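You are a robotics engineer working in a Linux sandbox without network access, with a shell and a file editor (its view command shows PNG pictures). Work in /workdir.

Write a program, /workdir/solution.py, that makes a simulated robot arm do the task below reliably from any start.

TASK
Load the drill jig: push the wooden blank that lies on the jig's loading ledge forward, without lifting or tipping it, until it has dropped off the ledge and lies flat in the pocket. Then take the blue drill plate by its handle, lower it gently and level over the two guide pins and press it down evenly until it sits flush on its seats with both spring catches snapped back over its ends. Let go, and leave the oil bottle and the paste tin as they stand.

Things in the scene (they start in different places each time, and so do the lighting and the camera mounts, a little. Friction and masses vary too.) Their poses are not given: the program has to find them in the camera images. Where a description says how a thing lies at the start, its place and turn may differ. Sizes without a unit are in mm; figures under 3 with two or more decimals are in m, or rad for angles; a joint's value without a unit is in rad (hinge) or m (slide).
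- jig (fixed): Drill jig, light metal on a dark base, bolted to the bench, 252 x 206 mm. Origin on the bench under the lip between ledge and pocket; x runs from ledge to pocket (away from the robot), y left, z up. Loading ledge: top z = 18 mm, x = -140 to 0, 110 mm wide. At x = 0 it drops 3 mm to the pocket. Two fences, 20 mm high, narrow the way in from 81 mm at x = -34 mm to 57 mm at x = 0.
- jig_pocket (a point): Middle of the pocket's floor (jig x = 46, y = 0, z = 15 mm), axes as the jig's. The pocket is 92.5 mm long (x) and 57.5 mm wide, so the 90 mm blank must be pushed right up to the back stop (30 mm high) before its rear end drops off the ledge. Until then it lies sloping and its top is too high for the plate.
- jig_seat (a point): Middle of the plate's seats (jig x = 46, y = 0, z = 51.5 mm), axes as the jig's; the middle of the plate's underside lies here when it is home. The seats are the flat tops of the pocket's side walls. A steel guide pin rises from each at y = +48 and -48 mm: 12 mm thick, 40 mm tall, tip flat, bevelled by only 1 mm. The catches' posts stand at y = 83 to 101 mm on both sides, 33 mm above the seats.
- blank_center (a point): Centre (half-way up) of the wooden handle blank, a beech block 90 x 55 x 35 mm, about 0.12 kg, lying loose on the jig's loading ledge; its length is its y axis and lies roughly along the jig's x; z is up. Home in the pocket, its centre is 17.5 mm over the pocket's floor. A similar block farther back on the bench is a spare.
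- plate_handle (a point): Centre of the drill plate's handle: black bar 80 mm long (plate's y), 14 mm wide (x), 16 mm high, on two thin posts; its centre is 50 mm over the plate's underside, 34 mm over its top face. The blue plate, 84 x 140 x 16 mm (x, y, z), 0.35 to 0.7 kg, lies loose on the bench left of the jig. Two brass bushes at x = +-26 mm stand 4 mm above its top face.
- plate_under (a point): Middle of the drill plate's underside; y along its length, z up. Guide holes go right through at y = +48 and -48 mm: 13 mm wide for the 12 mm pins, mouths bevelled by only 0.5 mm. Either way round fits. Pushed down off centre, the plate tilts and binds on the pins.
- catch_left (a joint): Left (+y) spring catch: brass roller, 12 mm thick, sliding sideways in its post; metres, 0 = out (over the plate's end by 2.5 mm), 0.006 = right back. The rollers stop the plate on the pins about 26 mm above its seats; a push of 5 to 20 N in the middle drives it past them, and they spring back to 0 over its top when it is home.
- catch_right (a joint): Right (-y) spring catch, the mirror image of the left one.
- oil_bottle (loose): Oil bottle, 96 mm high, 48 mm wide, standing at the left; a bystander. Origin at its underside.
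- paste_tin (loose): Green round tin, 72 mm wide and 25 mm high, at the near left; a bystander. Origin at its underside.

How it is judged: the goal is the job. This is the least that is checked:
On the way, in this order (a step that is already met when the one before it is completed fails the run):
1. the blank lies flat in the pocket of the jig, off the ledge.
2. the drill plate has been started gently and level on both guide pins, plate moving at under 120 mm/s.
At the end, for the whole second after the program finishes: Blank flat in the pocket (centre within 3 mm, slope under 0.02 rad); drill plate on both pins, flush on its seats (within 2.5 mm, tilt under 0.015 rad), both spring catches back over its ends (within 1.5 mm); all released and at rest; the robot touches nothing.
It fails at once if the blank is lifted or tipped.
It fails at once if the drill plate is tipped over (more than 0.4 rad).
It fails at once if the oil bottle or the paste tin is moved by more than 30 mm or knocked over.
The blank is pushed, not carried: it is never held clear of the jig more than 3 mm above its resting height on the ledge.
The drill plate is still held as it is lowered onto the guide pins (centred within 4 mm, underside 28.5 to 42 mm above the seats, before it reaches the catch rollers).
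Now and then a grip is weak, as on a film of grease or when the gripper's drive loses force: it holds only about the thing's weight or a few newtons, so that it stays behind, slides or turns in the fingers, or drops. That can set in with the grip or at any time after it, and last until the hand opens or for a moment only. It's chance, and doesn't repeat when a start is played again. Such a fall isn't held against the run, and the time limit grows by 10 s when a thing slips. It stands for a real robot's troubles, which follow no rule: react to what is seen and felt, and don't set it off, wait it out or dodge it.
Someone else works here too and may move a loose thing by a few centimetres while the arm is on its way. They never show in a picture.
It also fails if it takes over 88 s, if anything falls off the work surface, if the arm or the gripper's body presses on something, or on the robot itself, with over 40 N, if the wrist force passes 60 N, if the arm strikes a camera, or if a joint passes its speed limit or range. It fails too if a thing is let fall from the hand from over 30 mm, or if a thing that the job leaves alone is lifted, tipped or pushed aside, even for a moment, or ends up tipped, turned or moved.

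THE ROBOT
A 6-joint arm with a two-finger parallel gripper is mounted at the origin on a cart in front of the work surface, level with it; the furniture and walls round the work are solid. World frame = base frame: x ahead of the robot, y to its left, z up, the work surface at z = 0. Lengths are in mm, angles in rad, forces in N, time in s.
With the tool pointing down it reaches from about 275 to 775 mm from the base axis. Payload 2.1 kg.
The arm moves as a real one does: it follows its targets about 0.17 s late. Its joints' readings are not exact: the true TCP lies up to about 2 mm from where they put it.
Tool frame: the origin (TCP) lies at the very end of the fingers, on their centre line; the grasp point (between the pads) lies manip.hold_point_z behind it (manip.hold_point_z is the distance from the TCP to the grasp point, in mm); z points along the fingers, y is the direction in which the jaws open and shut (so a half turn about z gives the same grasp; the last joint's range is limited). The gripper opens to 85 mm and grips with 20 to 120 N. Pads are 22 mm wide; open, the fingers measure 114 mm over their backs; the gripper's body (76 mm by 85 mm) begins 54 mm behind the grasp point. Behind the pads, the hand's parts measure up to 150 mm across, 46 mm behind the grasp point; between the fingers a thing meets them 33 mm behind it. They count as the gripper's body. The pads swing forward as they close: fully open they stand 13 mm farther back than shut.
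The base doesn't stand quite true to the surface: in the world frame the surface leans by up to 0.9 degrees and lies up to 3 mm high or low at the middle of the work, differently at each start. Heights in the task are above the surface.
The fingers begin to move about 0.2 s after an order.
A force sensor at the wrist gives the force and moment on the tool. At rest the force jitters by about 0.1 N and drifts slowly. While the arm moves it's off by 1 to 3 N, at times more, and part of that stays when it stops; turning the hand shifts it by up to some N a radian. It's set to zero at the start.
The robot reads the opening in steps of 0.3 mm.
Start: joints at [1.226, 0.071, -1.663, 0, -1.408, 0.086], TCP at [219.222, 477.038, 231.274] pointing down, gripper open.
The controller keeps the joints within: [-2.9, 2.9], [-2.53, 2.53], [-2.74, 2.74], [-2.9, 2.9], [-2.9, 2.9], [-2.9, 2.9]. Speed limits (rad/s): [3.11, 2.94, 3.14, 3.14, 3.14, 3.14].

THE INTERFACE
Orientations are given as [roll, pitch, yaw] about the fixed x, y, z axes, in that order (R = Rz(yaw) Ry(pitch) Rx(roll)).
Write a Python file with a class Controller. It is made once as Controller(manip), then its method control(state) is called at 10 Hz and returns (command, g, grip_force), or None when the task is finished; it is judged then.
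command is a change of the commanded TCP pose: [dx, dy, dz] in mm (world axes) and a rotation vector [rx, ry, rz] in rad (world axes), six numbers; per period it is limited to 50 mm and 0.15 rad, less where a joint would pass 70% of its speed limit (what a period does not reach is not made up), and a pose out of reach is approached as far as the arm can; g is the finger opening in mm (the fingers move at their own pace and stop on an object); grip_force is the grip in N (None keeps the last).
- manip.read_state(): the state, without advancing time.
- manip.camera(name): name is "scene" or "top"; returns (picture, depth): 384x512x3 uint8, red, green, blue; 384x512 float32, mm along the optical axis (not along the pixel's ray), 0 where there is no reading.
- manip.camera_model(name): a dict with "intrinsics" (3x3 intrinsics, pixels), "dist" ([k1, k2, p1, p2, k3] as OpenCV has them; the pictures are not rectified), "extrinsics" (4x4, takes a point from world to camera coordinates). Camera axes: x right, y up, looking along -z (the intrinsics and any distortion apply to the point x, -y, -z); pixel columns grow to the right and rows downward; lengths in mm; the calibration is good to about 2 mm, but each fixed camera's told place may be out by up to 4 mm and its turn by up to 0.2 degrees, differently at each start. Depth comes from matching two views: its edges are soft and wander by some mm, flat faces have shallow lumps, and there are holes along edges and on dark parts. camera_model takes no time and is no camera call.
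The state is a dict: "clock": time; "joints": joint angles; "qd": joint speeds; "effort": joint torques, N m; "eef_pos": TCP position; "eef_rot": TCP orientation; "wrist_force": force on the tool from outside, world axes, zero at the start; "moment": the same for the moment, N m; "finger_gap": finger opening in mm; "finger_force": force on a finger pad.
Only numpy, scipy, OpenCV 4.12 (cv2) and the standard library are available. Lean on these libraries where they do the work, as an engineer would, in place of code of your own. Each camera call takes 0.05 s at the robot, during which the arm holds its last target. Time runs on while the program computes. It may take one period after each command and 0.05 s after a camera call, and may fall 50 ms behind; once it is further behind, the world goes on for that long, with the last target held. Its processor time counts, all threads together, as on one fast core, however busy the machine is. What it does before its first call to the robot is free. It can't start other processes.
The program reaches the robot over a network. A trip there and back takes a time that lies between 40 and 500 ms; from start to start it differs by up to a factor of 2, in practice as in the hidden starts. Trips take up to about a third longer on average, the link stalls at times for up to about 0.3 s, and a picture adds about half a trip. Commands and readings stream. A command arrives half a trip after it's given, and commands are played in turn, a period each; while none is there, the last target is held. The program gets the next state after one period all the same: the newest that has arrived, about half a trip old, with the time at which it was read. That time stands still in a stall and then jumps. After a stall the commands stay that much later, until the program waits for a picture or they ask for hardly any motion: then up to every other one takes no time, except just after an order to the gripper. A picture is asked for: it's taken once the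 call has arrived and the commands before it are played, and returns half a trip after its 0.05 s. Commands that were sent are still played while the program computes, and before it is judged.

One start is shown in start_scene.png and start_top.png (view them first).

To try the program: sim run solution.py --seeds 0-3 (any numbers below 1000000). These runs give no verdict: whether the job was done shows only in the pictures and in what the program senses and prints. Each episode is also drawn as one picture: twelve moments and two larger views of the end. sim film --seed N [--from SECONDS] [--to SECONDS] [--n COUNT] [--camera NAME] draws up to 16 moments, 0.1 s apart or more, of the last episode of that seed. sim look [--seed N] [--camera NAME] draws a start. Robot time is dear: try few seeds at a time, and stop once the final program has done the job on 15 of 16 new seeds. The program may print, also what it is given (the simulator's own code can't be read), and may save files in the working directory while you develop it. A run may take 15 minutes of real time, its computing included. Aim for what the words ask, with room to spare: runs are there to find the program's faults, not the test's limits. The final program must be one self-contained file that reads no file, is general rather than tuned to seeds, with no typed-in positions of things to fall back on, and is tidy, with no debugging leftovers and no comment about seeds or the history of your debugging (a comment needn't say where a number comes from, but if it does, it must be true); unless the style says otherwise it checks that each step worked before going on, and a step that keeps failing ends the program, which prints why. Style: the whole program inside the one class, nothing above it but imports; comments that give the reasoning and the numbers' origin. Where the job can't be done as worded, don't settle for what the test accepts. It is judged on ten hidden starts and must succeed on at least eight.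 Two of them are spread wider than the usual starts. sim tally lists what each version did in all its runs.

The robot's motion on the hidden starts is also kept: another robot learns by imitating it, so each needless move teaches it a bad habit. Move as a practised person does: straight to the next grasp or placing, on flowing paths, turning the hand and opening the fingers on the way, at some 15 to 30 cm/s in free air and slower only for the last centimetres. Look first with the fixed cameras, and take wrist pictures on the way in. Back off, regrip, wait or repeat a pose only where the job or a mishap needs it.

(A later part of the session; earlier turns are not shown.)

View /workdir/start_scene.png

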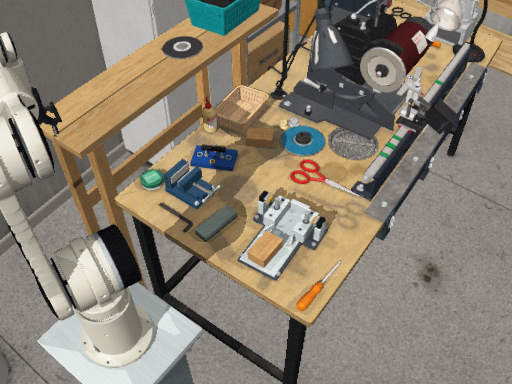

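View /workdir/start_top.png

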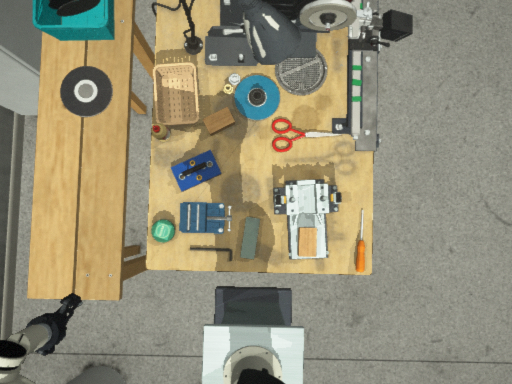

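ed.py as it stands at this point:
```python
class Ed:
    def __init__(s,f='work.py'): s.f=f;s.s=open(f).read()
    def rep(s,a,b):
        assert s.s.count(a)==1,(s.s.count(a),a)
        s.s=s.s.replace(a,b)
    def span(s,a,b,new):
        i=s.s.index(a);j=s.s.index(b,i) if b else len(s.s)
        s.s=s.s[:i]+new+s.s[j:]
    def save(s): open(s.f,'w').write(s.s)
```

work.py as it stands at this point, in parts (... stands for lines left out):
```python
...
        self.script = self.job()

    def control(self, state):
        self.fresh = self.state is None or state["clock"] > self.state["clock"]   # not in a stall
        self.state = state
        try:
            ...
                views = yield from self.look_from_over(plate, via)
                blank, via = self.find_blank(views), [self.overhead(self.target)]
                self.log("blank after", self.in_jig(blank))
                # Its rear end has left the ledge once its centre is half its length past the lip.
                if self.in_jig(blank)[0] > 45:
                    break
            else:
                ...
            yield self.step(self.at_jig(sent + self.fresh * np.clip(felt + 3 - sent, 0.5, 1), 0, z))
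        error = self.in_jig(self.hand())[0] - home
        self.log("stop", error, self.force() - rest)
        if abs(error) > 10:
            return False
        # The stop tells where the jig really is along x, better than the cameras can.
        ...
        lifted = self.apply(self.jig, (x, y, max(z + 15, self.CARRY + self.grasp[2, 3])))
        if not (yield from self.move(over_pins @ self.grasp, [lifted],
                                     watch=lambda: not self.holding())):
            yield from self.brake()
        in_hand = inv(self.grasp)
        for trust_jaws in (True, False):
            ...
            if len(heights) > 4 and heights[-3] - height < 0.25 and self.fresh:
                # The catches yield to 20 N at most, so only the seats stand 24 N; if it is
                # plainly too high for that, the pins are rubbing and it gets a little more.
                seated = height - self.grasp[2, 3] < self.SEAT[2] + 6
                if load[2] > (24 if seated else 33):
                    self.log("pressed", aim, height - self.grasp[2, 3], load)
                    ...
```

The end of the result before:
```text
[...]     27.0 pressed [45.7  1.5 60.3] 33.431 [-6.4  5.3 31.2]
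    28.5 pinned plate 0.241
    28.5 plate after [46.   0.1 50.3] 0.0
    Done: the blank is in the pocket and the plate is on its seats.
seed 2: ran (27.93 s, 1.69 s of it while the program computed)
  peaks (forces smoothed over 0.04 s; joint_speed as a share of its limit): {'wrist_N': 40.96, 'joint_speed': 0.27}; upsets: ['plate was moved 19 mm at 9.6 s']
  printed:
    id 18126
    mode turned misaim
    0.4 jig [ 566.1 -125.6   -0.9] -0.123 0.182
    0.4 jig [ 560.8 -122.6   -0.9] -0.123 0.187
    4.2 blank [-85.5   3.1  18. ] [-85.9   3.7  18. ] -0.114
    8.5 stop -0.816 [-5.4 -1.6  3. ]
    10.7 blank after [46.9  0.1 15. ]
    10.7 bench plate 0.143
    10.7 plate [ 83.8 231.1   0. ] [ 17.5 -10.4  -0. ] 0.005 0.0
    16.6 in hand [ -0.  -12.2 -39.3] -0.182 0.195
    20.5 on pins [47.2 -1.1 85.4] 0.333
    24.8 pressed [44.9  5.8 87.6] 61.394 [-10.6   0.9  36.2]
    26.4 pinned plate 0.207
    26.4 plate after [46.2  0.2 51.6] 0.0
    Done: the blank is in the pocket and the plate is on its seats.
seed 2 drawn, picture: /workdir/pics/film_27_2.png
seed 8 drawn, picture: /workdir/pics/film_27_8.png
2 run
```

```bash
cd /workdir; python3 - <<'E'
from ed import *
e=Ed()
e.rep("seated = height - self.grasp[2, 3] < self.SEAT[2] + 6","seated = height < max(self.SEAT[2] + self.grasp[2, 3] + 6, heights[0] - 30)")
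e.span("    def brake","    def move","")
e.rep("yield from self.brake()","yield from self.move(self.pose(self.velocity * self.DT) @ self.target)   # brake")
e.rep("abs(error) > 10","abs(error) > 11")
e.rep("""                # Its rear end has left the ledge once its centre is half its length past the lip.
                if self.in_jig(blank)[0] > 45:""","""                # It has left the ledge once its centre is 45 mm past the lip; the fit reads
                # at least 0.4 mm short there.
                if self.in_jig(blank)[0] > 44.6:""")
e.rep("        self.fresh = self.state is None or state[\"clock\"] > self.state[\"clock\"]   # not in a stall","        # While the link stalls the clock stands still, and the readings are not fresh.\n        self.fresh = self.state is None or state[\"clock\"] > self.state[\"clock\"]")
e.save()
E
grep -v 'self\.log(' work.py > solution.py; awk 'length>100' solution.py; wc -l solution.py; python3 -c "import solution"; sed -n 1,400p solution.py
```

```bash
cd /workdir; sed -n '400,$p' solution.py
```

```text
971 solution.py
from itertools import product
from types import SimpleNamespace

import cv2
import numpy as np
from numpy.linalg import inv, norm
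from scipy.ndimage import binary_dilation, distance_transform_edt
from scipy.spatial import ConvexHull
from scipy.spatial.transform import Rotation


class Controller:
    """Loads the drill jig: pushes the blank home, then fits the drill plate on its pins.

    The holes catch the pins only within 2 mm (0.5 clearance + 1.5 of bevels), while a pixel is
    3 mm and a camera may be out by several mm. So poses are fitted to a fraction of a pixel by
    comparing renderings with the pictures, the held plate is measured against the jig in the
    same cameras, and every contact is ended by feel. Units are mm, rad, N and s; poses are
    4x4 matrices. The job is a generator that yields one command a period.
    """

    # From the task: places in the jig's frame.
    LEDGE = 18.0
    POCKET = np.array([46.0, 0.0, 15.0])
    SEAT = np.array([46.0, 0.0, 51.5])
    PIN_TIP = 51.5 + 40
    BLANK_REAR_HOME = 92.5 - 90

    # The hand.
    TOOL_AXES = np.array([[0, 1, 0], [1, 0, 0], [0, 0, -1.0]])   # tool frame to hand frame
    FINGER = (114 - 85) / 2   # a finger's thickness
    GRIP = 100                # firm, so that one pin touching first does not turn the plate
    HANDLE_GAP = 70           # 28 mm free on each side of the handle
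    PUSH_HEIGHT = LEDGE + 13  # fingertips below the blank's middle and well clear of the ledge
    OVER_BLANK = LEDGE + 35 + 17
    OVER_HANDLE = 58 + 16     # above the plate's underside
    CARRY = PIN_TIP + 28      # clears the pins even if the handle slides 27 mm, to the fingertips

    # Motion.
    DT = 0.1
    ACCELERATION = 600
    TURN_RATE = 1.0
    TRIES = 4

    # Vision. Spreads are (x, y, z, roll, pitch, yaw) in the thing's own frame.
    FAR = 5000.0
    MID_REACH = (525.0, 0.0)
    GOOD_FIT, MAX_MISFIT = 0.4, 0.6   # a true fit leaves 0.1 to 0.3 unexplained
    ON_FLAT = (20, 20, 1e-3, 1e-5, 1e-5, 0.3)
    ANYHOW = (20, 20, 20, 0.3, 0.3, 0.3)

    def __init__(self, manip):
        cv2.setNumThreads(1)   # all threads' time counts
        self.manip = manip
        self.models, self.surfaces = self.build_models(), {}
        self.cams = [self.open_camera(name) for name in ("top", "scene")]
        self.grasp = self.pose((0, 0, 50 - manip.hold_point_z))   # hand in the plate's frame
        self.opening, self.grip = 85, self.GRIP
        self.velocity, self.fresh = np.zeros(3), True
        self.state = self.target = self.ground = self.jig = self.plate_place = None
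        self.script = self.job()

    def control(self, state):
        # While the link stalls the clock stands still, and the readings are not fresh.
        self.fresh = self.state is None or state["clock"] > self.state["clock"]
        self.state = state
        try:
            return next(self.script, None)
        except RuntimeError as trouble:
            print("Stopped:", trouble)
            return None

    # ------------------------------------------------------------------ the job

    def job(self):
        self.target = self.hand()
        views = self.take_pictures()
        self.ground = self.find_bench(views)
        self.find_jig(views)
        blank, plate = self.find_blank(views), self.pick_out_plate(views)
        self.plate_place = plate

        # A shelf as high as the fingertips stands right beside the start: arc over its corner.
        start = self.target[:3, 3]
        via = [start + (0, -15, 55), start + (50, -200, 55)]
        for _ in range(self.TRIES):
            at_stop = yield from self.load_blank(blank, via)
            # Back away while rising, so that the finger does not drag the blank's end up.
            clear = self.hand() @ self.pose((-10, 0, 0))
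            via = [clear[:3, 3], self.overhead(clear)]
            if at_stop:
                views = yield from self.look_from_over(plate, via)
                blank, via = self.find_blank(views), [self.overhead(self.target)]
                # It has left the ledge once its centre is 45 mm past the lip; the fit reads
                # at least 0.4 mm short there.
                if self.in_jig(blank)[0] > 44.6:
                    break
            else:
                blank = self.at_jig(self.in_jig(self.hand())[0] + self.FINGER + 45, 0, self.LEDGE)
            print("The blank is not home: pushing again.")
        else:
            raise RuntimeError("the blank will not go into the pocket")

        started = False
        for attempt in range(self.TRIES):
            plate = yield from self.take_plate(plate, views, untouched=attempt == 0)
            # A plate that fell onto the pins was not started gently: it comes off again.
            started = (started and self.on_pins(plate)) or (yield from self.bring_to_pins(plate))
            pressed = started and (yield from self.press_home())
            views = yield from self.let_go()
            plate = self.find_plate(views, on_pins=started)
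            # The catches' 2.5 mm of travel is under a pixel, but they are free to close over
            # a plate that took the whole press and is seen at the seats' height.
            if pressed and self.on_pins(plate) and self.in_jig(plate)[2] < self.SEAT[2] + 2.5:
                print("Done: the blank is in the pocket and the plate is on its seats.")
                return
            print("The plate is not home: taking it again.")
            if not self.on_pins(plate):
                views = yield from self.look_from_over(plate)
        raise RuntimeError("the plate will not go home")

    def load_blank(self, blank, via):
        """Push the blank to the back stop with the back of a shut finger; True if it arrives.

        The finger's flat 22 mm back squares the blank, and leaves the hand turned as the
        handle needs it.
        """
        for _ in range(self.TRIES + 1):
            # 14 mm behind the blank, twice the cameras' error, in line with its centre.
            x, y, _ = self.in_jig(blank) - (45 + self.FINGER + 14, 0, 0)
            hover = self.at_jig(x, y, self.OVER_BLANK)
            yield from self.move(hover, via + [self.apply(hover, (0, 0, 45))] if via else [],
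                                 opening=0)
            via, expected = [], blank
            blank = self.find_blank(self.take_pictures())
            if norm((blank - expected)[:2, 3]) > 5:
                print("The blank has moved.")
            elif abs(self.in_jig(blank @ self.pose((45, 0, 0)))[1]) > 11.5:
                # The fences gather in its nose only from (81 - 55) / 2 = 13 mm off the middle.
                blank = yield from self.centre_blank(blank)
                via = [self.apply(self.target, (0, 0, 70))]
            else:
                break
        else:
            raise RuntimeError("the blank cannot be lined up with the pocket")

        x, y, _ = self.in_jig(blank) - (45 + self.FINGER, 0, 0)
        z, home, rest = self.PUSH_HEIGHT, self.BLANK_REAR_HOME - self.FINGER, self.force()

        def blocked():
            return norm(self.force() - rest) > 8   # the blank slides with about 1 N

        # Join the jig's centre line as the nose enters the pocket, and slow down 8 mm short.
        behind = [self.apply(self.jig, (x - 14, y, z))]
        mouth = [self.apply(self.jig, (home - 85, 0, z))] if x < home - 90 else []
        if not ((yield from self.move(self.at_jig(min(x - 5, home - 9), y, z), behind, speed=120,
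                                      end_speed=50, watch=blocked))
                and (yield from self.move(self.at_jig(home - 8, 0, z), mouth, speed=55,
                                          end_speed=10, watch=blocked))):
            return False
        while rest[0] - self.force()[0] < 5 and self.in_jig(self.target)[0] < home + 15:
            # At about 7 N/mm (measured), a lead of 3 mm keeps the push near 20 N.
            sent, felt = self.in_jig(self.target)[0], self.in_jig(self.hand())[0]
            yield self.step(self.at_jig(sent + self.fresh * np.clip(felt + 3 - sent, 0.5, 1), 0, z))
        error = self.in_jig(self.hand())[0] - home
        if abs(error) > 11:
            return False
        # The stop tells where the jig really is along x, better than the cameras can.
        shift = self.pose(error * self.jig[:3, 0])
        self.jig = shift @ self.jig
        for cam in self.cams:
            cam.place = shift @ cam.place
        return True

    def centre_blank(self, blank):
        """Push a stray blank sideways to the middle of the ledge; returns where it should be."""
        x, y, _ = self.in_jig(blank)
        nose = self.in_jig(blank @ self.pose((45, 0, 0)))[1]
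        side, z, rest = np.sign(nose), self.PUSH_HEIGHT, self.force()
        touch = side * (55 + 22) / 2   # half the blank and half a pad
        # Touch ahead of the centre if the nose is farther out, but stay behind the fences.
        x_touch = min(x + np.clip(side * (nose - y), -10, 10), -34 - self.FINGER - 8)
        beside = self.at_jig(x_touch, y + touch + side * 16, z)
        if (yield from self.move(beside, [self.apply(beside, (0, 0, 65))], speed=150,
                                 watch=lambda: norm(self.force() - rest) > 8)):
            end = side * min(0, side * y - 5)
            yield from self.move(self.at_jig(x_touch, end + touch, z), speed=30,
                                 watch=lambda: norm(self.force() - rest) > 8)
            yield from self.move(self.target @ self.pose((0, side * 8, 0)), end_speed=50)
        return self.at_jig(x, 0, self.LEDGE)

    def look_from_over(self, plate, via=None):
        """Go to just above the handle, opening on the way, and take pictures there."""
        hover = plate @ self.pose((0, 0, self.OVER_HANDLE))
        if via is None and norm((hover - self.target)[:2, 3]) > 60:
            via = [self.overhead(self.target)]
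        yield from self.move(hover, via + [self.overhead(hover)] if via else [],
                             opening=self.HANDLE_GAP)
        return self.take_pictures()

    def take_plate(self, plate, views, untouched):
        """Grip the handle where the latest pictures show it; returns the plate's pose."""
        for _ in range(self.TRIES):
            plate = (self.find_plate_on_bench(views, plate) if untouched
                     else self.find_plate(views, self.on_pins(plate)))
            change = inv(self.target) @ plate @ self.pose((0, 0, self.OVER_HANDLE))
            shift = norm(change[:2, 3]) + 40 * abs(self.yaw(change))   # of the handle's ends
            if shift > 70 or change[2, 3] > 8:
                views = yield from self.look_from_over(plate)
            elif (yield from self.close_on_handle(plate, moved=shift > 8)):
                return plate
            else:
                print("The fingers missed the handle.")
                views, untouched = (yield from self.let_go()), False
        raise RuntimeError("the plate's handle cannot be gripped")

    def close_on_handle(self, plate, moved):
        # If it was moved, get over the handle again before going down beside it.
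        via = [self.apply(plate, (0, 0, z)) for z in ((76, 60) if moved else (60,))]
        rest, fallen = self.force(), self.fallen(plate)

        def bumped():
            return norm(self.force() - rest) > 8

        # A fallen plate's pose is less sure and it may not be free to slide to the jaws'
        # middle: go the last 20 mm slowly, close softly and let the hand give way instead.
        self.opening, self.grip = self.HANDLE_GAP, 20 if fallen else self.GRIP
        near = plate @ self.pose((0, 0, 20 * fallen)) @ self.grasp
        if not (yield from self.move(near, via, speed=120, watch=bumped)):
            return False
        if fallen and not (yield from self.move(plate @ self.grasp, speed=14, watch=bumped)):
            return False
        self.opening = 0
        yield from self.hold_until(lambda: self.state["finger_gap"] < 17
                                   or self.state["finger_force"] > 10)
        if fallen:
            for _ in range(8):
                yield self.shift_to(self.in_jig(self.target) + (*self.give_way(self.force()), 0))
            self.grip = self.GRIP
        return self.holding()

    def bring_to_pins(self, plate):
        """Carry the plate over the pins and start it on them; False if it was lost or put down."""
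        if self.fallen(plate) and not (yield from self.ease_free(plate)):
            return False
        over_pins = self.at_jig(*self.SEAT[:2], self.CARRY)
        x, y, z = self.in_jig(self.target)
        lifted = self.apply(self.jig, (x, y, max(z + 15, self.CARRY + self.grasp[2, 3])))
        if not (yield from self.move(over_pins @ self.grasp, [lifted],
                                     watch=lambda: not self.holding())):
            yield from self.move(self.pose(self.velocity * self.DT) @ self.target)   # brake
        in_hand = inv(self.grasp)
        for trust_jaws in (True, False):
            if self.holding():
                yield self.step(self.target)   # the arm lags; the pictures must show it arrived
                views = self.take_pictures()
            seen = self.measure_in_hand(views, trust_jaws) if self.holding() else None
            if seen is None:
                continue
            in_hand = seen
            if (yield from self.start_on_pins(in_hand)):
                return True
            if self.holding():
                print("The holes missed the pins.")
                yield from self.move(over_pins @ inv(in_hand), speed=60)
        if self.holding():
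            print("Putting the plate down for a fresh grip.")
            yield from self.put_down(in_hand)
        else:
            print("The plate slipped out of the fingers.")
        return False

    def ease_free(self, plate):
        """Lift a plate that has fallen on something slowly, in case it is caught there."""
        x, y, z = self.in_jig(plate)
        rise = 10
        if norm((x, y) - self.SEAT[:2]) < 100:   # a pin may be in one of its holes
            rise = max(rise, self.PIN_TIP + 4 + 48 * self.tilt(plate) - z)
        aim = self.in_jig(self.target)
        clear = aim[2] + rise
        for _ in range(int(rise) + 15):
            height = self.in_jig(self.hand())[2]
            if height > clear or not self.holding():
                return self.holding()
            aim[:2] += self.give_way(self.force())
            aim[2] = min(aim[2] + 2, height + 4.5)
            yield self.shift_to(aim)
        print("The plate is caught.")
        return False

    def put_down(self, in_hand):
        """Set the plate back on the bench where it lay, so that it can be gripped afresh."""
        low, high = (self.plate_place @ self.pose((0, 0, z)) @ inv(in_hand)
                     for z in (15, self.CARRY))
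        yield from self.move(low, [high[:3, 3]], speed=200, end_speed=10)
        yield from self.hold_until(lambda: norm((self.hand() - self.target)[:3, 3]) < 2)
        hanging = self.force()[2]
        yield from self.move(low @ self.pose((0, 0, -35)), speed=8,
                             watch=lambda: self.force()[2] > hanging + 3)

    def start_on_pins(self, in_hand):
        """Lower the plate until both pins are in; if it lands on their tips, feel for the holes."""
        to_hand, hanging = inv(in_hand), self.force()
        yield from self.move(self.at_jig(*self.SEAT[:2], self.PIN_TIP + 4) @ to_hand, speed=50,
                             end_speed=7, watch=lambda: self.force()[2] > hanging[2] + 5)
        aim = self.in_jig(self.target @ in_hand)
        centre, angle, stuck, stuck_at = aim[:2].copy(), 0.0, 0, np.inf
        for _ in range(150):
            if not self.holding():
                break
            felt, load = self.in_jig(self.hand() @ in_hand), self.force() - hanging
            free = load[2] < 2.8   # less than the lightest plate's weight: it still hangs
            # Fingers may slide down the handle, so height alone proves nothing. The pins are in
            # if it hangs free below their tips, if they hold it sideways, or if the fingertips
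            # are lower than the top of a plate that rests on them.
            if ((free and felt[2] < min(self.PIN_TIP - 4, stuck_at - 2))
                    or (felt[2] < self.PIN_TIP - 6 and norm(load[:2]) > 12)
                    or self.in_jig(self.hand())[2] < self.PIN_TIP + 16 - 5):
                return True
            if felt[2] < stuck_at - 0.45:   # it is going down
                if stuck > 6:               # the spiral has run on past where it gave way
                    aim[:2] = felt[:2]
                stuck, stuck_at = 0, stuck_at if free else felt[2]
            else:
                stuck += 1
            if free and not stuck:
                aim[2] -= self.fresh * np.clip(aim[2] - felt[2] + 2.5, 0.4, 0.8)
            else:
                aim[2] = felt[2] - 1.5      # about 15 N, and enough travel to sink into the bevels
            if stuck <= 6:                  # first let the bevels steer
                aim[:2] += self.give_way(load)
            else:
                # A spiral at 5 mm/s, its turns 2 mm apart: half the width of the holes' mouths.
                radius = 1.5 + 2 * angle / (2 * np.pi)
                if radius > 5.5:
                    break
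                way = centre + radius * np.array([np.sin(angle), np.cos(angle)]) - aim[:2]
                aim[:2] += way * min(1, 0.7 / (norm(way) + 1e-9))
                angle += 0.5 / radius
            yield self.step(self.at_jig(*aim) @ to_hand)
        return False

    def press_home(self):
        """Press straight down past the catches until the seats stop the plate."""
        aim, hanging = self.in_jig(self.target), np.array([0, 0, self.force()[2]])
        lead, heights = 4.2, []
        for _ in range(150):
            if not self.holding():
                break
            height, load = self.in_jig(self.hand())[2], self.force() - hanging
            heights.append(height)
            if len(heights) > 4 and heights[-3] - height < 0.25 and self.fresh:
                # The catches yield to 20 N at most, so only the seats stand 24 N; if it is
                # plainly too high for that, the pins are rubbing and it gets a little more.
                seated = height < max(self.SEAT[2] + self.grasp[2, 3] + 6, heights[0] - 30)
                if load[2] > (24 if seated else 33):
                    return True
                lead = min(lead + 0.3, 7.5)
            elif load[2] < 10:
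                lead = 4.2
            # The force is the target's lead times the arm's stiffness, about 7 N/mm, so
            # capping the lead caps the force however late the readings come.
            aim[:2] += self.give_way(load)
            aim[2] = max(aim[2] - 1.6, height - lead)
            yield self.shift_to(aim)
        return False

    def let_go(self):
        """Ease off, open, rise clear of the handle and take pictures."""
        x, y, z = self.in_jig(self.target)
        if z > self.CARRY and norm((x, y) - self.SEAT[:2]) > 150:   # already clear of everything
            self.opening = self.HANDLE_GAP
            yield self.step(self.target)
            return self.take_pictures()
        # Fingers that slid down the handle stand between the bushes, 35 mm apart.
        slid = self.holding() and 0 < self.in_jig(self.hand())[2] - self.SEAT[2] < 23
        self.opening = max(self.opening, 19 if slid else 45)
        if norm(self.force()) > 10:
            yield self.step(self.hand())
        yield from self.hold_until(lambda: self.state["finger_gap"] > 17)
        yield from self.move(self.target @ self.pose((0, 0, 60)), opening=max(self.opening, 45))
        return self.take_pictures()

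    def on_pins(self, plate):
        seen = inv(self.jig) @ plate
        return (norm(seen[:2, 3] - self.SEAT[:2]) < 7 and abs(seen[1, 0]) < 0.08
                and seen[2, 3] < self.PIN_TIP - 7 and self.tilt(seen) < 0.15)

    def fallen(self, plate):
        """Whether the plate lies on something other than the bare bench."""
        on_bench = inv(self.ground) @ plate
        return on_bench[2, 3] > 4 or self.tilt(on_bench) > 0.07

    def holding(self):
        return 9 < self.state["finger_gap"] < 20   # the handle is 14 mm wide

    @staticmethod
    def give_way(load):
        """A sideways step with the pins' push; small enough to be stable 0.4 s late."""
        beyond_noise = load[:2] - np.clip(load[:2], -1, 1)
```

```text
        beyond_noise = load[:2] - np.clip(load[:2], -1, 1)
        return np.clip(0.03 * beyond_noise, -0.2, 0.2)

    # ------------------------------------------------------------------ motion

    def hand(self):
        """The measured hand frame: at the TCP, z up, jaws along x."""
        T = self.pose(self.state["eef_pos"])
        T[:3, :3] = Rotation.from_euler("xyz", self.state["eef_rot"]).as_matrix() @ self.TOOL_AXES
        return T

    def in_jig(self, T):
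        return (inv(self.jig) @ T)[:3, 3]

    def at_jig(self, x, y, z):
        return self.jig @ self.pose((x, y, z))

    def overhead(self, T):
        """The point above a pose from which the empty hand clears pins, vice and bottle."""
        x, y, z = self.in_jig(T)
        return self.apply(self.jig, (x, y, max(z, self.PIN_TIP + 35)))

    def force(self):
        """Wrist force in the jig's axes."""
        return self.state["wrist_force"] @ self.jig[:3, :3]

    def step(self, target):
        """The command that takes the hand's target to a new pose in one period."""
        turn = Rotation.from_matrix(target[:3, :3] @ self.target[:3, :3].T).as_rotvec()
        command = np.r_[target[:3, 3] - self.target[:3, 3], turn]
        self.target, self.velocity = target, command[:3] / self.DT
        return command, self.opening, self.grip

    def shift_to(self, xyz):
        """The command for a place in the jig's frame, without turning the hand."""
        target = self.target.copy()
        target[:3, 3] = self.apply(self.jig, xyz)
        return self.step(target)

    def hold_until(self, ready):
        """Stand still until ready() holds, for two seconds at most."""
        for _ in range(20):
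            if ready():
                return
            yield self.step(self.target)

    def move(self, goal, via=(), speed=280, end_speed=0, opening=None, watch=lambda: False):
        """Flow to a pose, rounding the corners at the via points; False if watch() stops it.

        The fingers are set to the opening a third of the way along, out in the open.
        """
        points = [self.target[:3, 3], *via, goal[:3, 3]]
        path, u = [points[:1]], np.linspace(0, 1, 15)[:, None]
        for before, corner, after in zip(points, points[1:], points[2:]):
            a, b = (corner + (p - corner) * min(0.5, 45 / (norm(p - corner) + 1e-6))
                    for p in (before, after))
            path.append((1 - u) ** 2 * a + 2 * u * (1 - u) * corner + u ** 2 * b)
        path = np.vstack(path + [points[-1:]])
        along = np.r_[0, np.cumsum(norm(np.diff(path, axis=0), axis=1) + 1e-6)]
        start, length = self.target, along[-1]
        turn = Rotation.from_matrix(start[:3, :3].T @ goal[:3, :3]).as_rotvec()
        speed = min(speed, self.TURN_RATE * length / (norm(turn) + 1e-9))
        done, pace = 0.0, norm(self.velocity)
        while done < length:
            gain = self.ACCELERATION * self.DT
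            braking = np.sqrt((end_speed + gain / 2) ** 2
                              + 2 * self.ACCELERATION * (length - done)) - gain / 2
            pace = min(speed, pace + gain, braking)
            done = min(length, done + pace * self.DT)
            T = start @ self.pose(rotvec=turn * done / length)
            T[:3, 3] = [np.interp(done, along, axis) for axis in path.T]
            if opening is not None and done > length / 3:
                self.opening = opening
            yield self.step(T)
            if watch():
                return False
        return True

    # ------------------------------------------------------------------ geometry

    @staticmethod
    def pose(xyz=(0, 0, 0), rotvec=(0, 0, 0)):
        T = np.eye(4)
        T[:3, :3] = Rotation.from_rotvec(rotvec).as_matrix()
        T[:3, 3] = xyz
        return T

    @staticmethod
    def apply(T, points):
        return np.asarray(points, float) @ T[:3, :3].T + T[:3, 3]

    @staticmethod
    def yaw(T):
        return np.arctan2(T[1, 0], T[0, 0])

    @staticmethod
    def tilt(T):
        return np.arccos(np.clip(T[2, 2], -1, 1))

    @staticmethod
    def solid(material, corners):
        """A convex solid: its material, its corners and its face planes."""
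        corners = np.array(corners, float)
        return material, corners, np.unique(ConvexHull(corners).equations.round(5), axis=0)

    def box(self, material, xs, ys, zs):
        return self.solid(material, list(product(xs, ys, zs)))

    def peg(self, material, x, y, radius, zs):
        """An upright cylinder, as the octagonal prism of the same cross-section area."""
        r = 1.054 * radius
        return self.solid(material, [(x + r * np.cos(a), y + r * np.sin(a), z)
                                     for a in np.arange(8) * np.pi / 4 for z in zs])

    def build_models(self):
        """Sizes are the task's; those it leaves out were measured in camera pictures."""
        box, peg = self.box, self.peg
        jig = [box("base", (-142, 110), (-62, 62), (0, 12)),
               box("base", (2, 90), (-103, 103), (0, 12)),
               box("metal", (-140, 0), (-55, 55), (12, 18)),
               box("metal", (0, 92.5), (-29, 29), (12, 15)),
               box("metal", (92.5, 104.5), (-28.75, 28.75), (12, 45))]
        plate = [box("blue", (-42, 42), (-70, 70), (0, 16)),
                 self.solid("handle", [(s * x, y, 50 + t * z) for x, z in ((7, 4), (3, 8))
                                       for s, t, y in product((1, -1), (1, -1), (40, -40))])]
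        for s in (1, -1):
            fence = [(x, s * (y + t), z) for x, y in ((-34, 40.5), (0, 28.75))
                     for t in (0, 6) for z in (18, 38)]
            jig += [box("metal", (0, 92.5), (s * 28.75, s * 66), (12, 51.5)),
                    self.solid("metal", fence),
                    peg("steel", 46, s * 48, 6, (51.5, 91.5)),
                    peg("screw", 46, s * 48, 8.5, (51.5, 51.8)),
                    peg("screw", 12, s * 48, 4, (51.5, 51.8)),
                    peg("screw", 80, s * 48, 4, (51.5, 51.8)),
                    peg("steel", 12, s * 94, 5.5, (12, 16)),
                    peg("steel", 80, s * 94, 5.5, (12, 16)),
                    box("metal", (30, 62), (s * 83, s * 101), (12, 64)),
                    box("black", (32, 60), (s * 83, s * 101), (64, 84.5)),
                    box("steel", (34, 58), (s * 74, s * 83), (67, 79)),
                    box("roller", (35, 57), (s * 67.5, s * 74), (68, 77))]
            plate += [peg("bush", s * 26, 0, 8.7, (16, 20)),
                      peg("bore", s * 26, 0, 4.5, (20, 20.1)),
                      peg("liner", 0, s * 48, 10, (16, 16.5)),
                      peg("hole", 0, s * 48, 6.5, (16.5, 16.6)),
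                      peg("post", 0, s * 30, 5.5, (16, 42))]
        # The blank's origin is the middle of its underside, with x along its length.
        blank = [box("wood", (-45, 45), (-27.5, 27.5), (0, 35))]
        return {"jig": jig, "plate": plate, "blank": blank}

    # ------------------------------------------------------------------ cameras

    def open_camera(self, name):
        model = self.manip.camera_model(name)
        K, dist = np.array(model["intrinsics"], float), np.array(model["dist"], float)
        pixels = np.dstack(np.meshgrid(np.arange(512.0), np.arange(384.0)))
        rays = cv2.undistortPoints(pixels.reshape(-1, 1, 2), K, dist).reshape(pixels.shape)
        rays = np.dstack([rays, np.ones(rays.shape[:2])]).astype(np.float32)
        place = inv(np.diag([1, -1, -1, 1]) @ model["extrinsics"])   # with OpenCV's camera axes
        return SimpleNamespace(name=name, K=K, dist=dist, rays=rays, place=place,
                               balance=None, dark_grey=0.0, depth_scale=1.0,
                               other_blue=np.zeros(rays.shape[:2], bool))

    def project(self, cam, points):
        local = self.apply(inv(cam.place), points).reshape(-1, 3)
        return cv2.projectPoints(local, np.zeros(3), np.zeros(3), cam.K, cam.dist)[0][:, 0]

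    def take_pictures(self):
        views = []
        for cam in self.cams:
            picture, depth = self.manip.camera(cam.name)
            depth = depth * cam.depth_scale
            points = cv2.transform(cam.rays * depth[..., None], cam.place[:3])
            if cam.balance is None:   # white balance on the grey floor, far below the bench
                grey = np.median(picture[(depth > 0) & (points[..., 2] < -400)][::7], axis=0)
                cam.balance = (grey.mean() / grey).astype(np.float32)
            rgb = cv2.GaussianBlur(picture * cam.balance, (0, 0), 0.6)
            views.append(SimpleNamespace(cam=cam, rgb=rgb, depth=depth, points=points))
        self.state, self.velocity = self.manip.read_state(), np.zeros(3)
        return views

    def render(self, cam, window, name, T, behind=None):
        """Ray-cast a model into a window of the picture, over an earlier rendering if given.

        Returns depth and surface number (one per material and facing, 0 = bench) for five
        rays a pixel, staggered so that edges resolve to a fifth of a pixel.
        """
        rays = cam.rays[window]
        if behind is None:
            shape = (5,) + rays.shape[:2]
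            depth, surface = np.full(shape, self.FAR, np.float32), np.zeros(shape, np.uint8)
        else:
            depth, surface = behind[0].copy(), behind[1].copy()
        eye = inv(T) @ cam.place
        down, across = np.gradient(rays, axis=(0, 1))
        rays = np.stack([rays + (k - 2) / 5 * across + ((2 * k + 3) % 5 - 2) / 5 * down
                         for k in range(5)]) @ eye[:3, :3].T.astype(np.float32)
        for material, corners, planes in self.models[name]:
            uv = self.project(cam, self.apply(T, corners)) - (window[1].start, window[0].start)
            (u0, v0), (u1, v1) = np.maximum([uv.min(0), uv.max(0) + 2], 0).astype(int)
            part = np.s_[:, v0:v1, u0:u1]
            shape = depth[part].shape
            slope = planes[:, :3].astype(np.float32) @ rays[part].reshape(-1, 3).T
            height = (planes @ eye[:, 3]).astype(np.float32)
            facing = height > 0
            # Inverse depths: a ray enters by the farthest plane that faces the eye, and
            # misses if it has left by another plane before that.
            nearness = -slope / height[:, None]
            entry = nearness[facing].min(0)
            hit = (entry > nearness[~facing].max(0)) & (entry * depth[part].ravel() > 1)
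            numbers = np.array([self.surfaces.setdefault((material, axis), len(self.surfaces) + 1)
                                for axis in np.abs(planes[facing, :3]).argmax(1)])
            depth[part][hit.reshape(shape)] = 1 / entry[hit]
            surface[part][hit.reshape(shape)] = numbers[nearness[facing][:, hit].argmin(0)]
        return depth, surface

    def hand_outline(self, cam):
        """The pixels that the fingers cover; they come too close for depth to show them."""
        mask, half = np.zeros(cam.rays.shape[:2], np.uint8), self.state["finger_gap"] / 2
        for s in (1, -1):
            corners = [(s * x, t * y, z) for t in (1, -1) for x, y, z in (
                (half, 11, 0), (half + 12, 11, 0), (half, 20, 65), (half + 45, 20, 65))]
            uv = self.project(cam, self.apply(self.hand(), corners)).round().astype(np.int32)
            cv2.fillConvexPoly(mask, cv2.convexHull(uv), 1)
        return mask > 0

    def surface_colours(self, picture, cover, use, local):
        """Each surface's colour at each pixel used, solved for so that lighting does not matter."""
        seen, A, weight = picture[use], cover[use], 1
        for _ in range(3):
            Aw = (A * weight).T
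            colours = np.linalg.solve(Aw @ A + 0.05 * np.eye(len(Aw), dtype=np.float32),
                                      Aw @ seen + 0.05 * seen.mean(0))
            weight = self.trust(seen - A @ colours)
        if not local:
            return np.broadcast_to(colours, A.shape + (3,))
        # Let each colour follow the nearby pixels that show that surface alone: otherwise a
        # shadow pulls the edges beside it out of place.
        pure = np.maximum(cover, 0.1) ** 8 * use[..., None]
        total, *sums = (np.atleast_3d(cv2.GaussianBlur(pure * e, (0, 0), 1.5))[use]
                        for e in (1, *np.dsplit(picture - cover @ colours, 3)))
        return colours + np.dstack(sums) / (total[..., None] + 0.01)

    def compare(self, view, window, behind, name, T, blur, outline):
        """Compare a rendering with a picture, in full colour or by the blue outline alone.

        Returns the normal equations for a small move of the thing in its own frame, the
        number of its pixels in sight, and the share of their variation left unexplained.
        """
        cam = view.cam
        depth, surface = self.render(cam, window, name, T, behind)
        own = (depth < behind[0]).any(0)
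        near = depth.min(0)[tuple(distance_transform_edt(~own, return_indices=True)[1])]
        # Whatever reads over 30 mm nearer than the models is the arm, in the way.
        measured = view.depth[window]
        nearest = cv2.erode(depth.min(0), np.ones((7, 7)))
        hidden = (measured > 0) & (measured < nearest - 30) & (nearest < self.FAR)
        hidden |= (measured == 0) & binary_dilation(hidden, iterations=3)
        free = ~binary_dilation(hidden | self.hand_outline(cam)[window], iterations=2)
        if outline:
            free &= ~cam.other_blue[window]
        use, in_sight = binary_dilation(own, iterations=3) & free, (own & free).sum()
        if in_sight < 60:
            return np.zeros((6, 6)), np.zeros(6), 1, 1.0

        numbers = np.unique(surface)
        cover = np.dstack([(surface == n).mean(0, dtype=np.float32) for n in numbers])
        cover = np.atleast_3d(cv2.GaussianBlur(cover, (0, 0), np.hypot(blur, 0.7)))
        if outline:
            picture = cv2.GaussianBlur(self.blue(view, window).astype(np.float32), (0, 0),
                                       np.hypot(blur, 0.7))[..., None] * 60
            blue = np.isin(numbers, [self.surfaces.get(("blue", axis), -1) for axis in range(3)])
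            colours = np.broadcast_to(60.0 * blue[:, None], (use.sum(), len(numbers), 1))
        else:
            picture = cv2.GaussianBlur(view.rgb[window], (0, 0), blur)
            if name != "jig":   # a coloured thing is told from shadows by hue, not by brightness
                picture = 1.5 * (picture - 0.75 * picture.mean(2, keepdims=True))
            colours = self.surface_colours(picture, cover, use, local=blur < 1)
        drawn, dv, du = (np.einsum("pn,pnc->pc", layer[use], colours)
                         for layer in (cover, *np.gradient(cover, axis=(0, 1))))
        error = picture[use] - drawn
        misfit = np.abs(error).mean() / (np.abs(drawn - drawn.mean(0)).mean() + 1e-6)

        # Chain rule: colour per pixel, pixel per mm, mm per pose change (Lucas-Kanade).
        ray, z, eye = cam.rays[window][use], near[use, None], inv(T) @ cam.place
< truncated lines 285-310 >
... self.project(view.cam, corners)
            u0, v0 = np.clip(uv.min(0) - 8, 0, (500, 372)).astype(int)
            u1, v1 = np.clip(uv.max(0) + 9, 12, (512, 384)).astype(int)
            window, shape = np.s_[v0:v1, u0:u1], (5, v1 - v0, u1 - u0)
            behind = np.full(shape, self.FAR, np.float32), np.zeros(shape, np.uint8)
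            for other in others:
                behind = self.render(view.cam, window, *other, behind)
            stages.append((view, window, behind))
        prior, change = np.diag(1 / np.square(spread)), np.zeros(6)
        T = guess
        for blur in blurs:
            H, g, in_sight, misfit = zip(*(self.compare(*stage, name, T, blur, outline)
                                           for stage in stages))
            change += np.linalg.solve(sum(H) + prior, sum(g) - prior @ change)
            T = guess @ self.pose(change[:3], change[3:])
        return T, np.average(misfit, weights=np.add(in_sight, 1e-6))

    # ------------------------------------------------------------------ finding things

    def find_bench(self, views):
        """The bench top as a frame, from a plane through both depth pictures."""
        planes = []
        for view in views:
            P = view.points[view.depth > 0][::3]
            P = P[(np.abs(P[:, 2]) < 20) & (P[:, 0] > 275) & (np.hypot(P[:, 0], P[:, 1]) < 950)]
            A, flat = np.c_[P[:, :2] - self.MID_REACH, np.ones(len(P))], np.s_[:]
            for limit in (10, 8, 6, 6, 6):
                plane = np.linalg.lstsq(A[flat], P[flat, 2], rcond=None)[0]
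                flat = np.abs(A @ plane - P[:, 2]) < limit
            planes.append(plane)
        # Depth errs more than the bench's height varies, so keep within the stated bounds.
        sx, sy, height = np.mean(planes, 0)
        lean = np.array([sy, -sx, 0])
        lean *= min(1, np.radians(0.9) / norm(lean))
        middle = np.array([*self.MID_REACH, 0])
        return self.pose(middle + (0, 0, np.clip(0.4 * height, -3, 3)), lean) @ self.pose(-middle)

    def flatten(self, view, mask, T, xs, ys):
        """A mask of the picture as it would look printed on T's xy plane, on a grid."""
        grid = np.stack(np.meshgrid(xs, ys, [0.0], indexing="ij"), -1)
        uv = self.project(view.cam, self.apply(T, grid)).reshape(len(xs), len(ys), 2)
        return cv2.remap(mask.astype(np.float32), uv.astype(np.float32), None, cv2.INTER_LINEAR)

    def match(self, score, xs, ys, patches, yaws):
        """Best place and turn in a flattened picture for a pattern of (xs, ys, value) patches."""
        cell = xs[1] - xs[0]
        half = int(max(np.hypot(x, y) for p in patches for x, y in product(*p[:2])) / cell) + 1
        gx, gy = np.mgrid[-half:half + 1, -half:half + 1] * cell
        best = (-np.inf, None)
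        for a in yaws:
            x, y = gx * np.cos(a) + gy * np.sin(a), gy * np.cos(a) - gx * np.sin(a)
            pattern = np.zeros(x.shape, np.float32)
            for (x0, x1), (y0, y1), value in patches:
                pattern[(x > x0) & (x < x1) & (y > y0) & (y < y1)] = value
            fit = cv2.filter2D(score.astype(np.float32), -1, pattern / pattern[pattern > 0].sum(),
                               borderType=cv2.BORDER_CONSTANT)
            i, j = np.unravel_index(fit.argmax(), fit.shape)
            if fit[i, j] > best[0]:
                best = fit[i, j], self.pose((xs[i], ys[j], 0), (0, 0, a))
        return best

    def find_jig(self, views):
        """Find the jig, and shift the cameras' told places so that both agree about it."""
        xs, ys = np.arange(250, 900, 4.0), np.arange(-480, 480, 4.0)
        _, saturation, value = cv2.split(cv2.cvtColor(views[0].rgb, cv2.COLOR_RGB2HSV))
        bench_value = np.median(value[np.abs(views[0].points[..., 2]) < 15])
        light = self.flatten(views[0], (saturation < 0.25) & (value > 0.8 * bench_value),
                             self.ground @ self.pose((0, 0, 30)), xs, ys)
        score, found = self.match(light, xs, ys, [
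            ((-155, 120), (-75, 75), -1), ((0, 90), (-103, 103), -1), ((-140, 0), (-55, 55), 1),
            ((0, 93), (-66, 66), 1), ((-135, -35), (-33, 33), 0)], np.arange(-0.9, 0.91, 0.05))
        if score < 0.35:
            raise RuntimeError("the jig is not in sight")
        self.jig = self.ground @ found
        blank = self.spot_blank(views)
        if blank is None:
            raise RuntimeError("there is no blank on the jig")
        poses = []
        for view in views:
            T = poses[0] if poses else self.jig
            T, _ = self.fit([view], "jig", T, self.ON_FLAT, [("blank", blank)], (2.5, 1.5, 0.8))
            own, _ = self.fit([view], "blank", blank, self.ON_FLAT, [("jig", T)], (2, 1, 0.5))
            T, misfit = self.fit([view], "jig", T, self.ON_FLAT, [("blank", own)], (0.3,) * 4)
            if misfit > self.MAX_MISFIT:
                raise RuntimeError("the jig does not match its model")
            poses.append(T)
        # The cameras' errors are independent, so the truth is likeliest between them; the top
        # one counts more since an error in height hardly shifts what it sees.
        gap = inv(poses[0]) @ poses[1]
        self.jig = poses[0] @ self.pose(0.4 * gap[:3, 3], (0, 0, 0.4 * self.yaw(gap)))
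        for view, T in zip(views, poses):
            correction = self.jig @ inv(T)
            view.cam.place = correction @ view.cam.place
            # Scale later depth readings so that the bench around the jig comes out at height 0.
            P = self.apply(inv(self.jig) @ correction, view.points[view.depth > 0][::3])
            bench = np.median(P[(np.abs(P[:, 2]) < 18) & (norm(P[:, :2], axis=1) < 350)
                                & (np.abs(P[:, 1]) > 110), 2])
            eye = self.in_jig(view.cam.place)[2]
            view.cam.depth_scale = float(eye / (eye - bench))

    def spot_blank(self, views):
        """Rough pose of the blank: the wood-coloured patch on the jig's grey metal."""
        xs, ys = np.arange(-170, 106, 2.0), np.arange(-70, 71, 2.0)
        votes = []
        for view in views:
            hue, saturation, value = cv2.split(cv2.cvtColor(view.rgb, cv2.COLOR_RGB2HSV))
            wood = (np.abs(hue - 35) < 22) & (saturation > 0.3) & (value > 70)
            hidden = (view.depth == 0) | (view.points[..., 2] > self.OVER_BLANK + 5)
            votes.append(self.flatten(view, np.where(hidden, 0.4, wood),
                                      self.at_jig(0, 0, self.LEDGE + 35), xs, ys))
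        # The bench is wood too, so only what lies over the jig counts.
        over_jig = (xs[:, None] > -140) & (np.abs(ys) < 56)
        score, found = self.match(np.where(over_jig, np.average(votes, 0, (3, 1)), 0.4), xs, ys,
                                  [((-51, 51), (-34, 34), -1), ((-45, 45), (-27.5, 27.5), 1)],
                                  np.arange(-0.6, 0.61, 0.06))
        if score < 0.3:
            raise RuntimeError("there is no blank to be seen on the jig")
        floor = self.POCKET[2] if found[0, 3] > 40 else self.LEDGE
        return self.jig @ found @ self.pose((0, 0, floor))

    def find_blank(self, views):
        return self.fit(views, "blank", self.spot_blank(views), self.ON_FLAT,
                        [("jig", self.jig)], (1.2, 0.6, 0.3, 0.3, 0.3))[0]

    @staticmethod
    def blueness(rgb):
        return (rgb[..., 2] - rgb[..., 0]) / (rgb[..., 2] + rgb[..., 0] + 10)

    def blue(self, view, window=np.s_[:]):
        """The pixels that may be the plate's.

        Lit, its blueness is over 0.4. In shadow it depends on the room's light, but stays at
        least 0.2 above that of the jig's dark greys.
        """
        rgb = view.rgb[window]
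        limit = np.interp(rgb[..., 0], (75, 130), (view.cam.dark_grey + 0.14, 0.25))
        return (self.blueness(rgb) > limit) & (rgb[..., 2] > 1.1 * rgb[..., 1])

    def match_plate(self, views, masks, top_face, xs, ys):
        """Rough pose of the plate, given the plane of its top face."""
        votes = [self.flatten(view, mask, top_face, xs, ys) for view, mask in zip(views, masks)]
        score, found = self.match(np.mean(votes, 0), xs, ys,
                                  [((-54, 54), (-82, 82), -1), ((-42, 42), (-70, 70), 1)],
                                  np.arange(-1.56, 1.57, 0.08))
        if score < 0.12:
            raise RuntimeError("the drill plate is not in sight")
        return top_face @ found @ self.pose((0, 0, -16))

    def pick_out_plate(self, views):
        """First sight of the plate, after which the other bluish things are ignored.

        The vice is taller than the plate, and the grinding disc is greener.
        """
        masks = []
        for view in views:
            x, y, z = cv2.split(cv2.transform(view.points, inv(self.jig)[:3]))
            dark_jig = (np.abs(x - 46) < 44) & (np.abs(y) < 100) & (view.rgb[..., 0] < 130)
            view.cam.dark_grey = np.median(self.blueness(view.rgb[dark_jig]))
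            strong = self.blue(view) & (view.rgb[..., 2] > 1.3 * view.rgb[..., 1])
            masks.append((strong & (view.depth > 0)) * np.where(z < 35, 1, -1))
        plate = self.match_plate(views, masks, self.ground @ self.pose((0, 0, 16)),
                                 np.arange(275, 850, 5.0), np.arange(-400, 400, 5.0))
        for view in views:
            away = norm(view.points[..., :2] - plate[:2, 3], axis=2) > 95   # its corners are at 82
            view.cam.other_blue = binary_dilation(self.blue(view) & away & (view.depth > 0),
                                                  iterations=2)
        return plate

    def spot_plate(self, views):
        """Rough pose of the plate at any height and lean, from the densest clump of blue."""
        masks = [self.blue(view) & ~view.cam.other_blue for view in views]
        P = np.vstack([view.points[mask & (view.depth > 0)] for view, mask in zip(views, masks)])
        P = P[(np.abs(P[:, 2] - 100) < 115) & (norm(P[:, :2], axis=1) < 880)]
        if len(P) < 100:
            raise RuntimeError("the drill plate is not in sight")
        seeds = P[::15]
        middle = seeds[(norm(seeds[:, None] - P, axis=2) < 70).sum(1).argmax()]
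        for _ in range(3):
            clump = P[norm(P - middle, axis=1) < 100]
            middle = clump.mean(0)
        A, face = np.c_[clump[:, :2] - middle[:2], np.ones(len(clump))], np.s_[:]
        for keep in (90, 80, 70, 60, 60):   # shed the points on its sides and soft edges
            plane = np.linalg.lstsq(A[face], clump[face, 2], rcond=None)[0]
            off = np.abs(A @ plane - clump[:, 2])
            face = off < np.percentile(off, keep)
        top_face = self.pose((*middle[:2], plane[2]), np.arctan([plane[1], -plane[0], 0]))
        grid = np.arange(-130, 131, 3.0)
        return self.match_plate(views, masks, top_face, grid, grid)

    def loaded_jig(self):
        return [("jig", self.jig), ("blank", self.at_jig(*self.POCKET))]

    def fit_plate(self, views, guess, spread):
        """The blue outline pulls the fit in from afar; the colours then sharpen it."""
        others = self.loaded_jig()
        guess, misfit = self.fit(views, "plate", guess, spread, others, (3, 3, 2, 1, 1),
                                 outline=True)
        return self.fit(views, "plate", guess, spread, others, (0.3,) * 6)[0], misfit

    def handy_way_round(self, plate):
        """Either way round fits; the last joint's range ends 1.33 rad left of the arm's bearing."""
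        if self.yaw(plate) - np.arctan2(plate[1, 3], plate[0, 3]) > 1.15:
            return plate @ self.pose(rotvec=(0, 0, np.pi))
        return plate

    def find_plate_on_bench(self, views, expected):
        x, y, _ = (inv(self.ground) @ expected)[:3, 3]
        grid = np.arange(-180, 181, 4.0)
        masks = [self.blue(view) & ~view.cam.other_blue for view in views]
        rough = self.match_plate(views, masks, self.ground @ self.pose((x, y, 16)), grid, grid)
        plate, misfit = self.fit_plate(views, rough, self.ON_FLAT)
        return self.handy_way_round(plate) if misfit < self.GOOD_FIT else self.find_plate(views)

    def find_plate(self, views, on_pins=False):
        """The plate's pose wherever it lies; if that is on the pins, only its height is open."""
        def fit_on_pins(height):
            return self.fit_plate(views, self.at_jig(*self.SEAT[:2], height),
                                  (0.1, 0.1, 20, 1e-4, 1e-4, 1e-4))

        if on_pins:
            plate, misfit = fit_on_pins(self.SEAT[2] + 10)
            if misfit < self.GOOD_FIT:
                return plate
        plate, misfit = self.fit_plate(views, self.spot_plate(views), self.ANYHOW)
        on_bench = inv(self.ground) @ plate
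        if misfit > self.MAX_MISFIT or self.tilt(on_bench) > 0.8:
            raise RuntimeError("the drill plate is not lying handle up")
        if self.on_pins(plate):
            return fit_on_pins(self.in_jig(plate)[2])[0]
        if not self.fallen(plate):
            flat = self.ground @ self.pose((*on_bench[:2, 3], 0), (0, 0, self.yaw(on_bench)))
            plate, _ = self.fit(views, "plate", flat, self.ON_FLAT, self.loaded_jig(), (0.3,) * 3)
        return self.handy_way_round(plate)

    def measure_in_hand(self, views, trust_jaws):
        """The plate's pose in the hand's frame.

        The jaws fix its x, pitch and yaw better than they can be seen, and its roll too unless
        it has slipped. After a miss, all three turns are measured.
        """
        hand = self.hand()
        spread = (0.05, 20, 20, 0.3, 1e-4, 1e-4) if trust_jaws else self.ANYHOW
        plate, misfit = self.fit_plate(views, hand @ inv(self.grasp), spread)
        slip = self.grasp @ inv(hand) @ plate
        if misfit > self.GOOD_FIT or norm(slip[:3, 3]) > 6 or self.tilt(slip) > 0.06:
            # It has slipped, perhaps by more than the fit can follow: try a fresh start too.
            rough = inv(hand) @ self.spot_plate(views)
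            afresh = hand @ self.pose((0, *rough[1:3, 3]), (-np.arcsin(rough[1, 2]), 0, 0))
            plate, misfit = min((self.fit_plate(views, guess, spread) for guess in (plate, afresh)),
                                key=lambda result: result[1])
        seen = inv(hand) @ plate
        # The handle is midway between the jaws, which fixes the range from the scene camera.
        handle = self.apply(seen, (0, 0, 50))
        sight = handle - (inv(hand) @ self.cams[1].place)[:3, 3]
        seen[:3, 3] -= sight * handle[0] / sight[0]
        _, y, z = self.apply(seen, (0, 0, 50))   # the handle has to be between the pads
        if misfit > self.MAX_MISFIT or self.tilt(seen) > 0.45 or abs(y) > 25 or not -6 < z < 40:
            return None
        if trust_jaws and self.tilt(seen) < 0.04:
            plate, _ = self.fit(views, "plate", hand @ self.pose(seen[:3, 3]),
                                (0.05, 5, 5, 1e-4, 1e-4, 1e-4), self.loaded_jig(), (0.3,) * 3)
            seen = inv(hand) @ plate
        return seen
```

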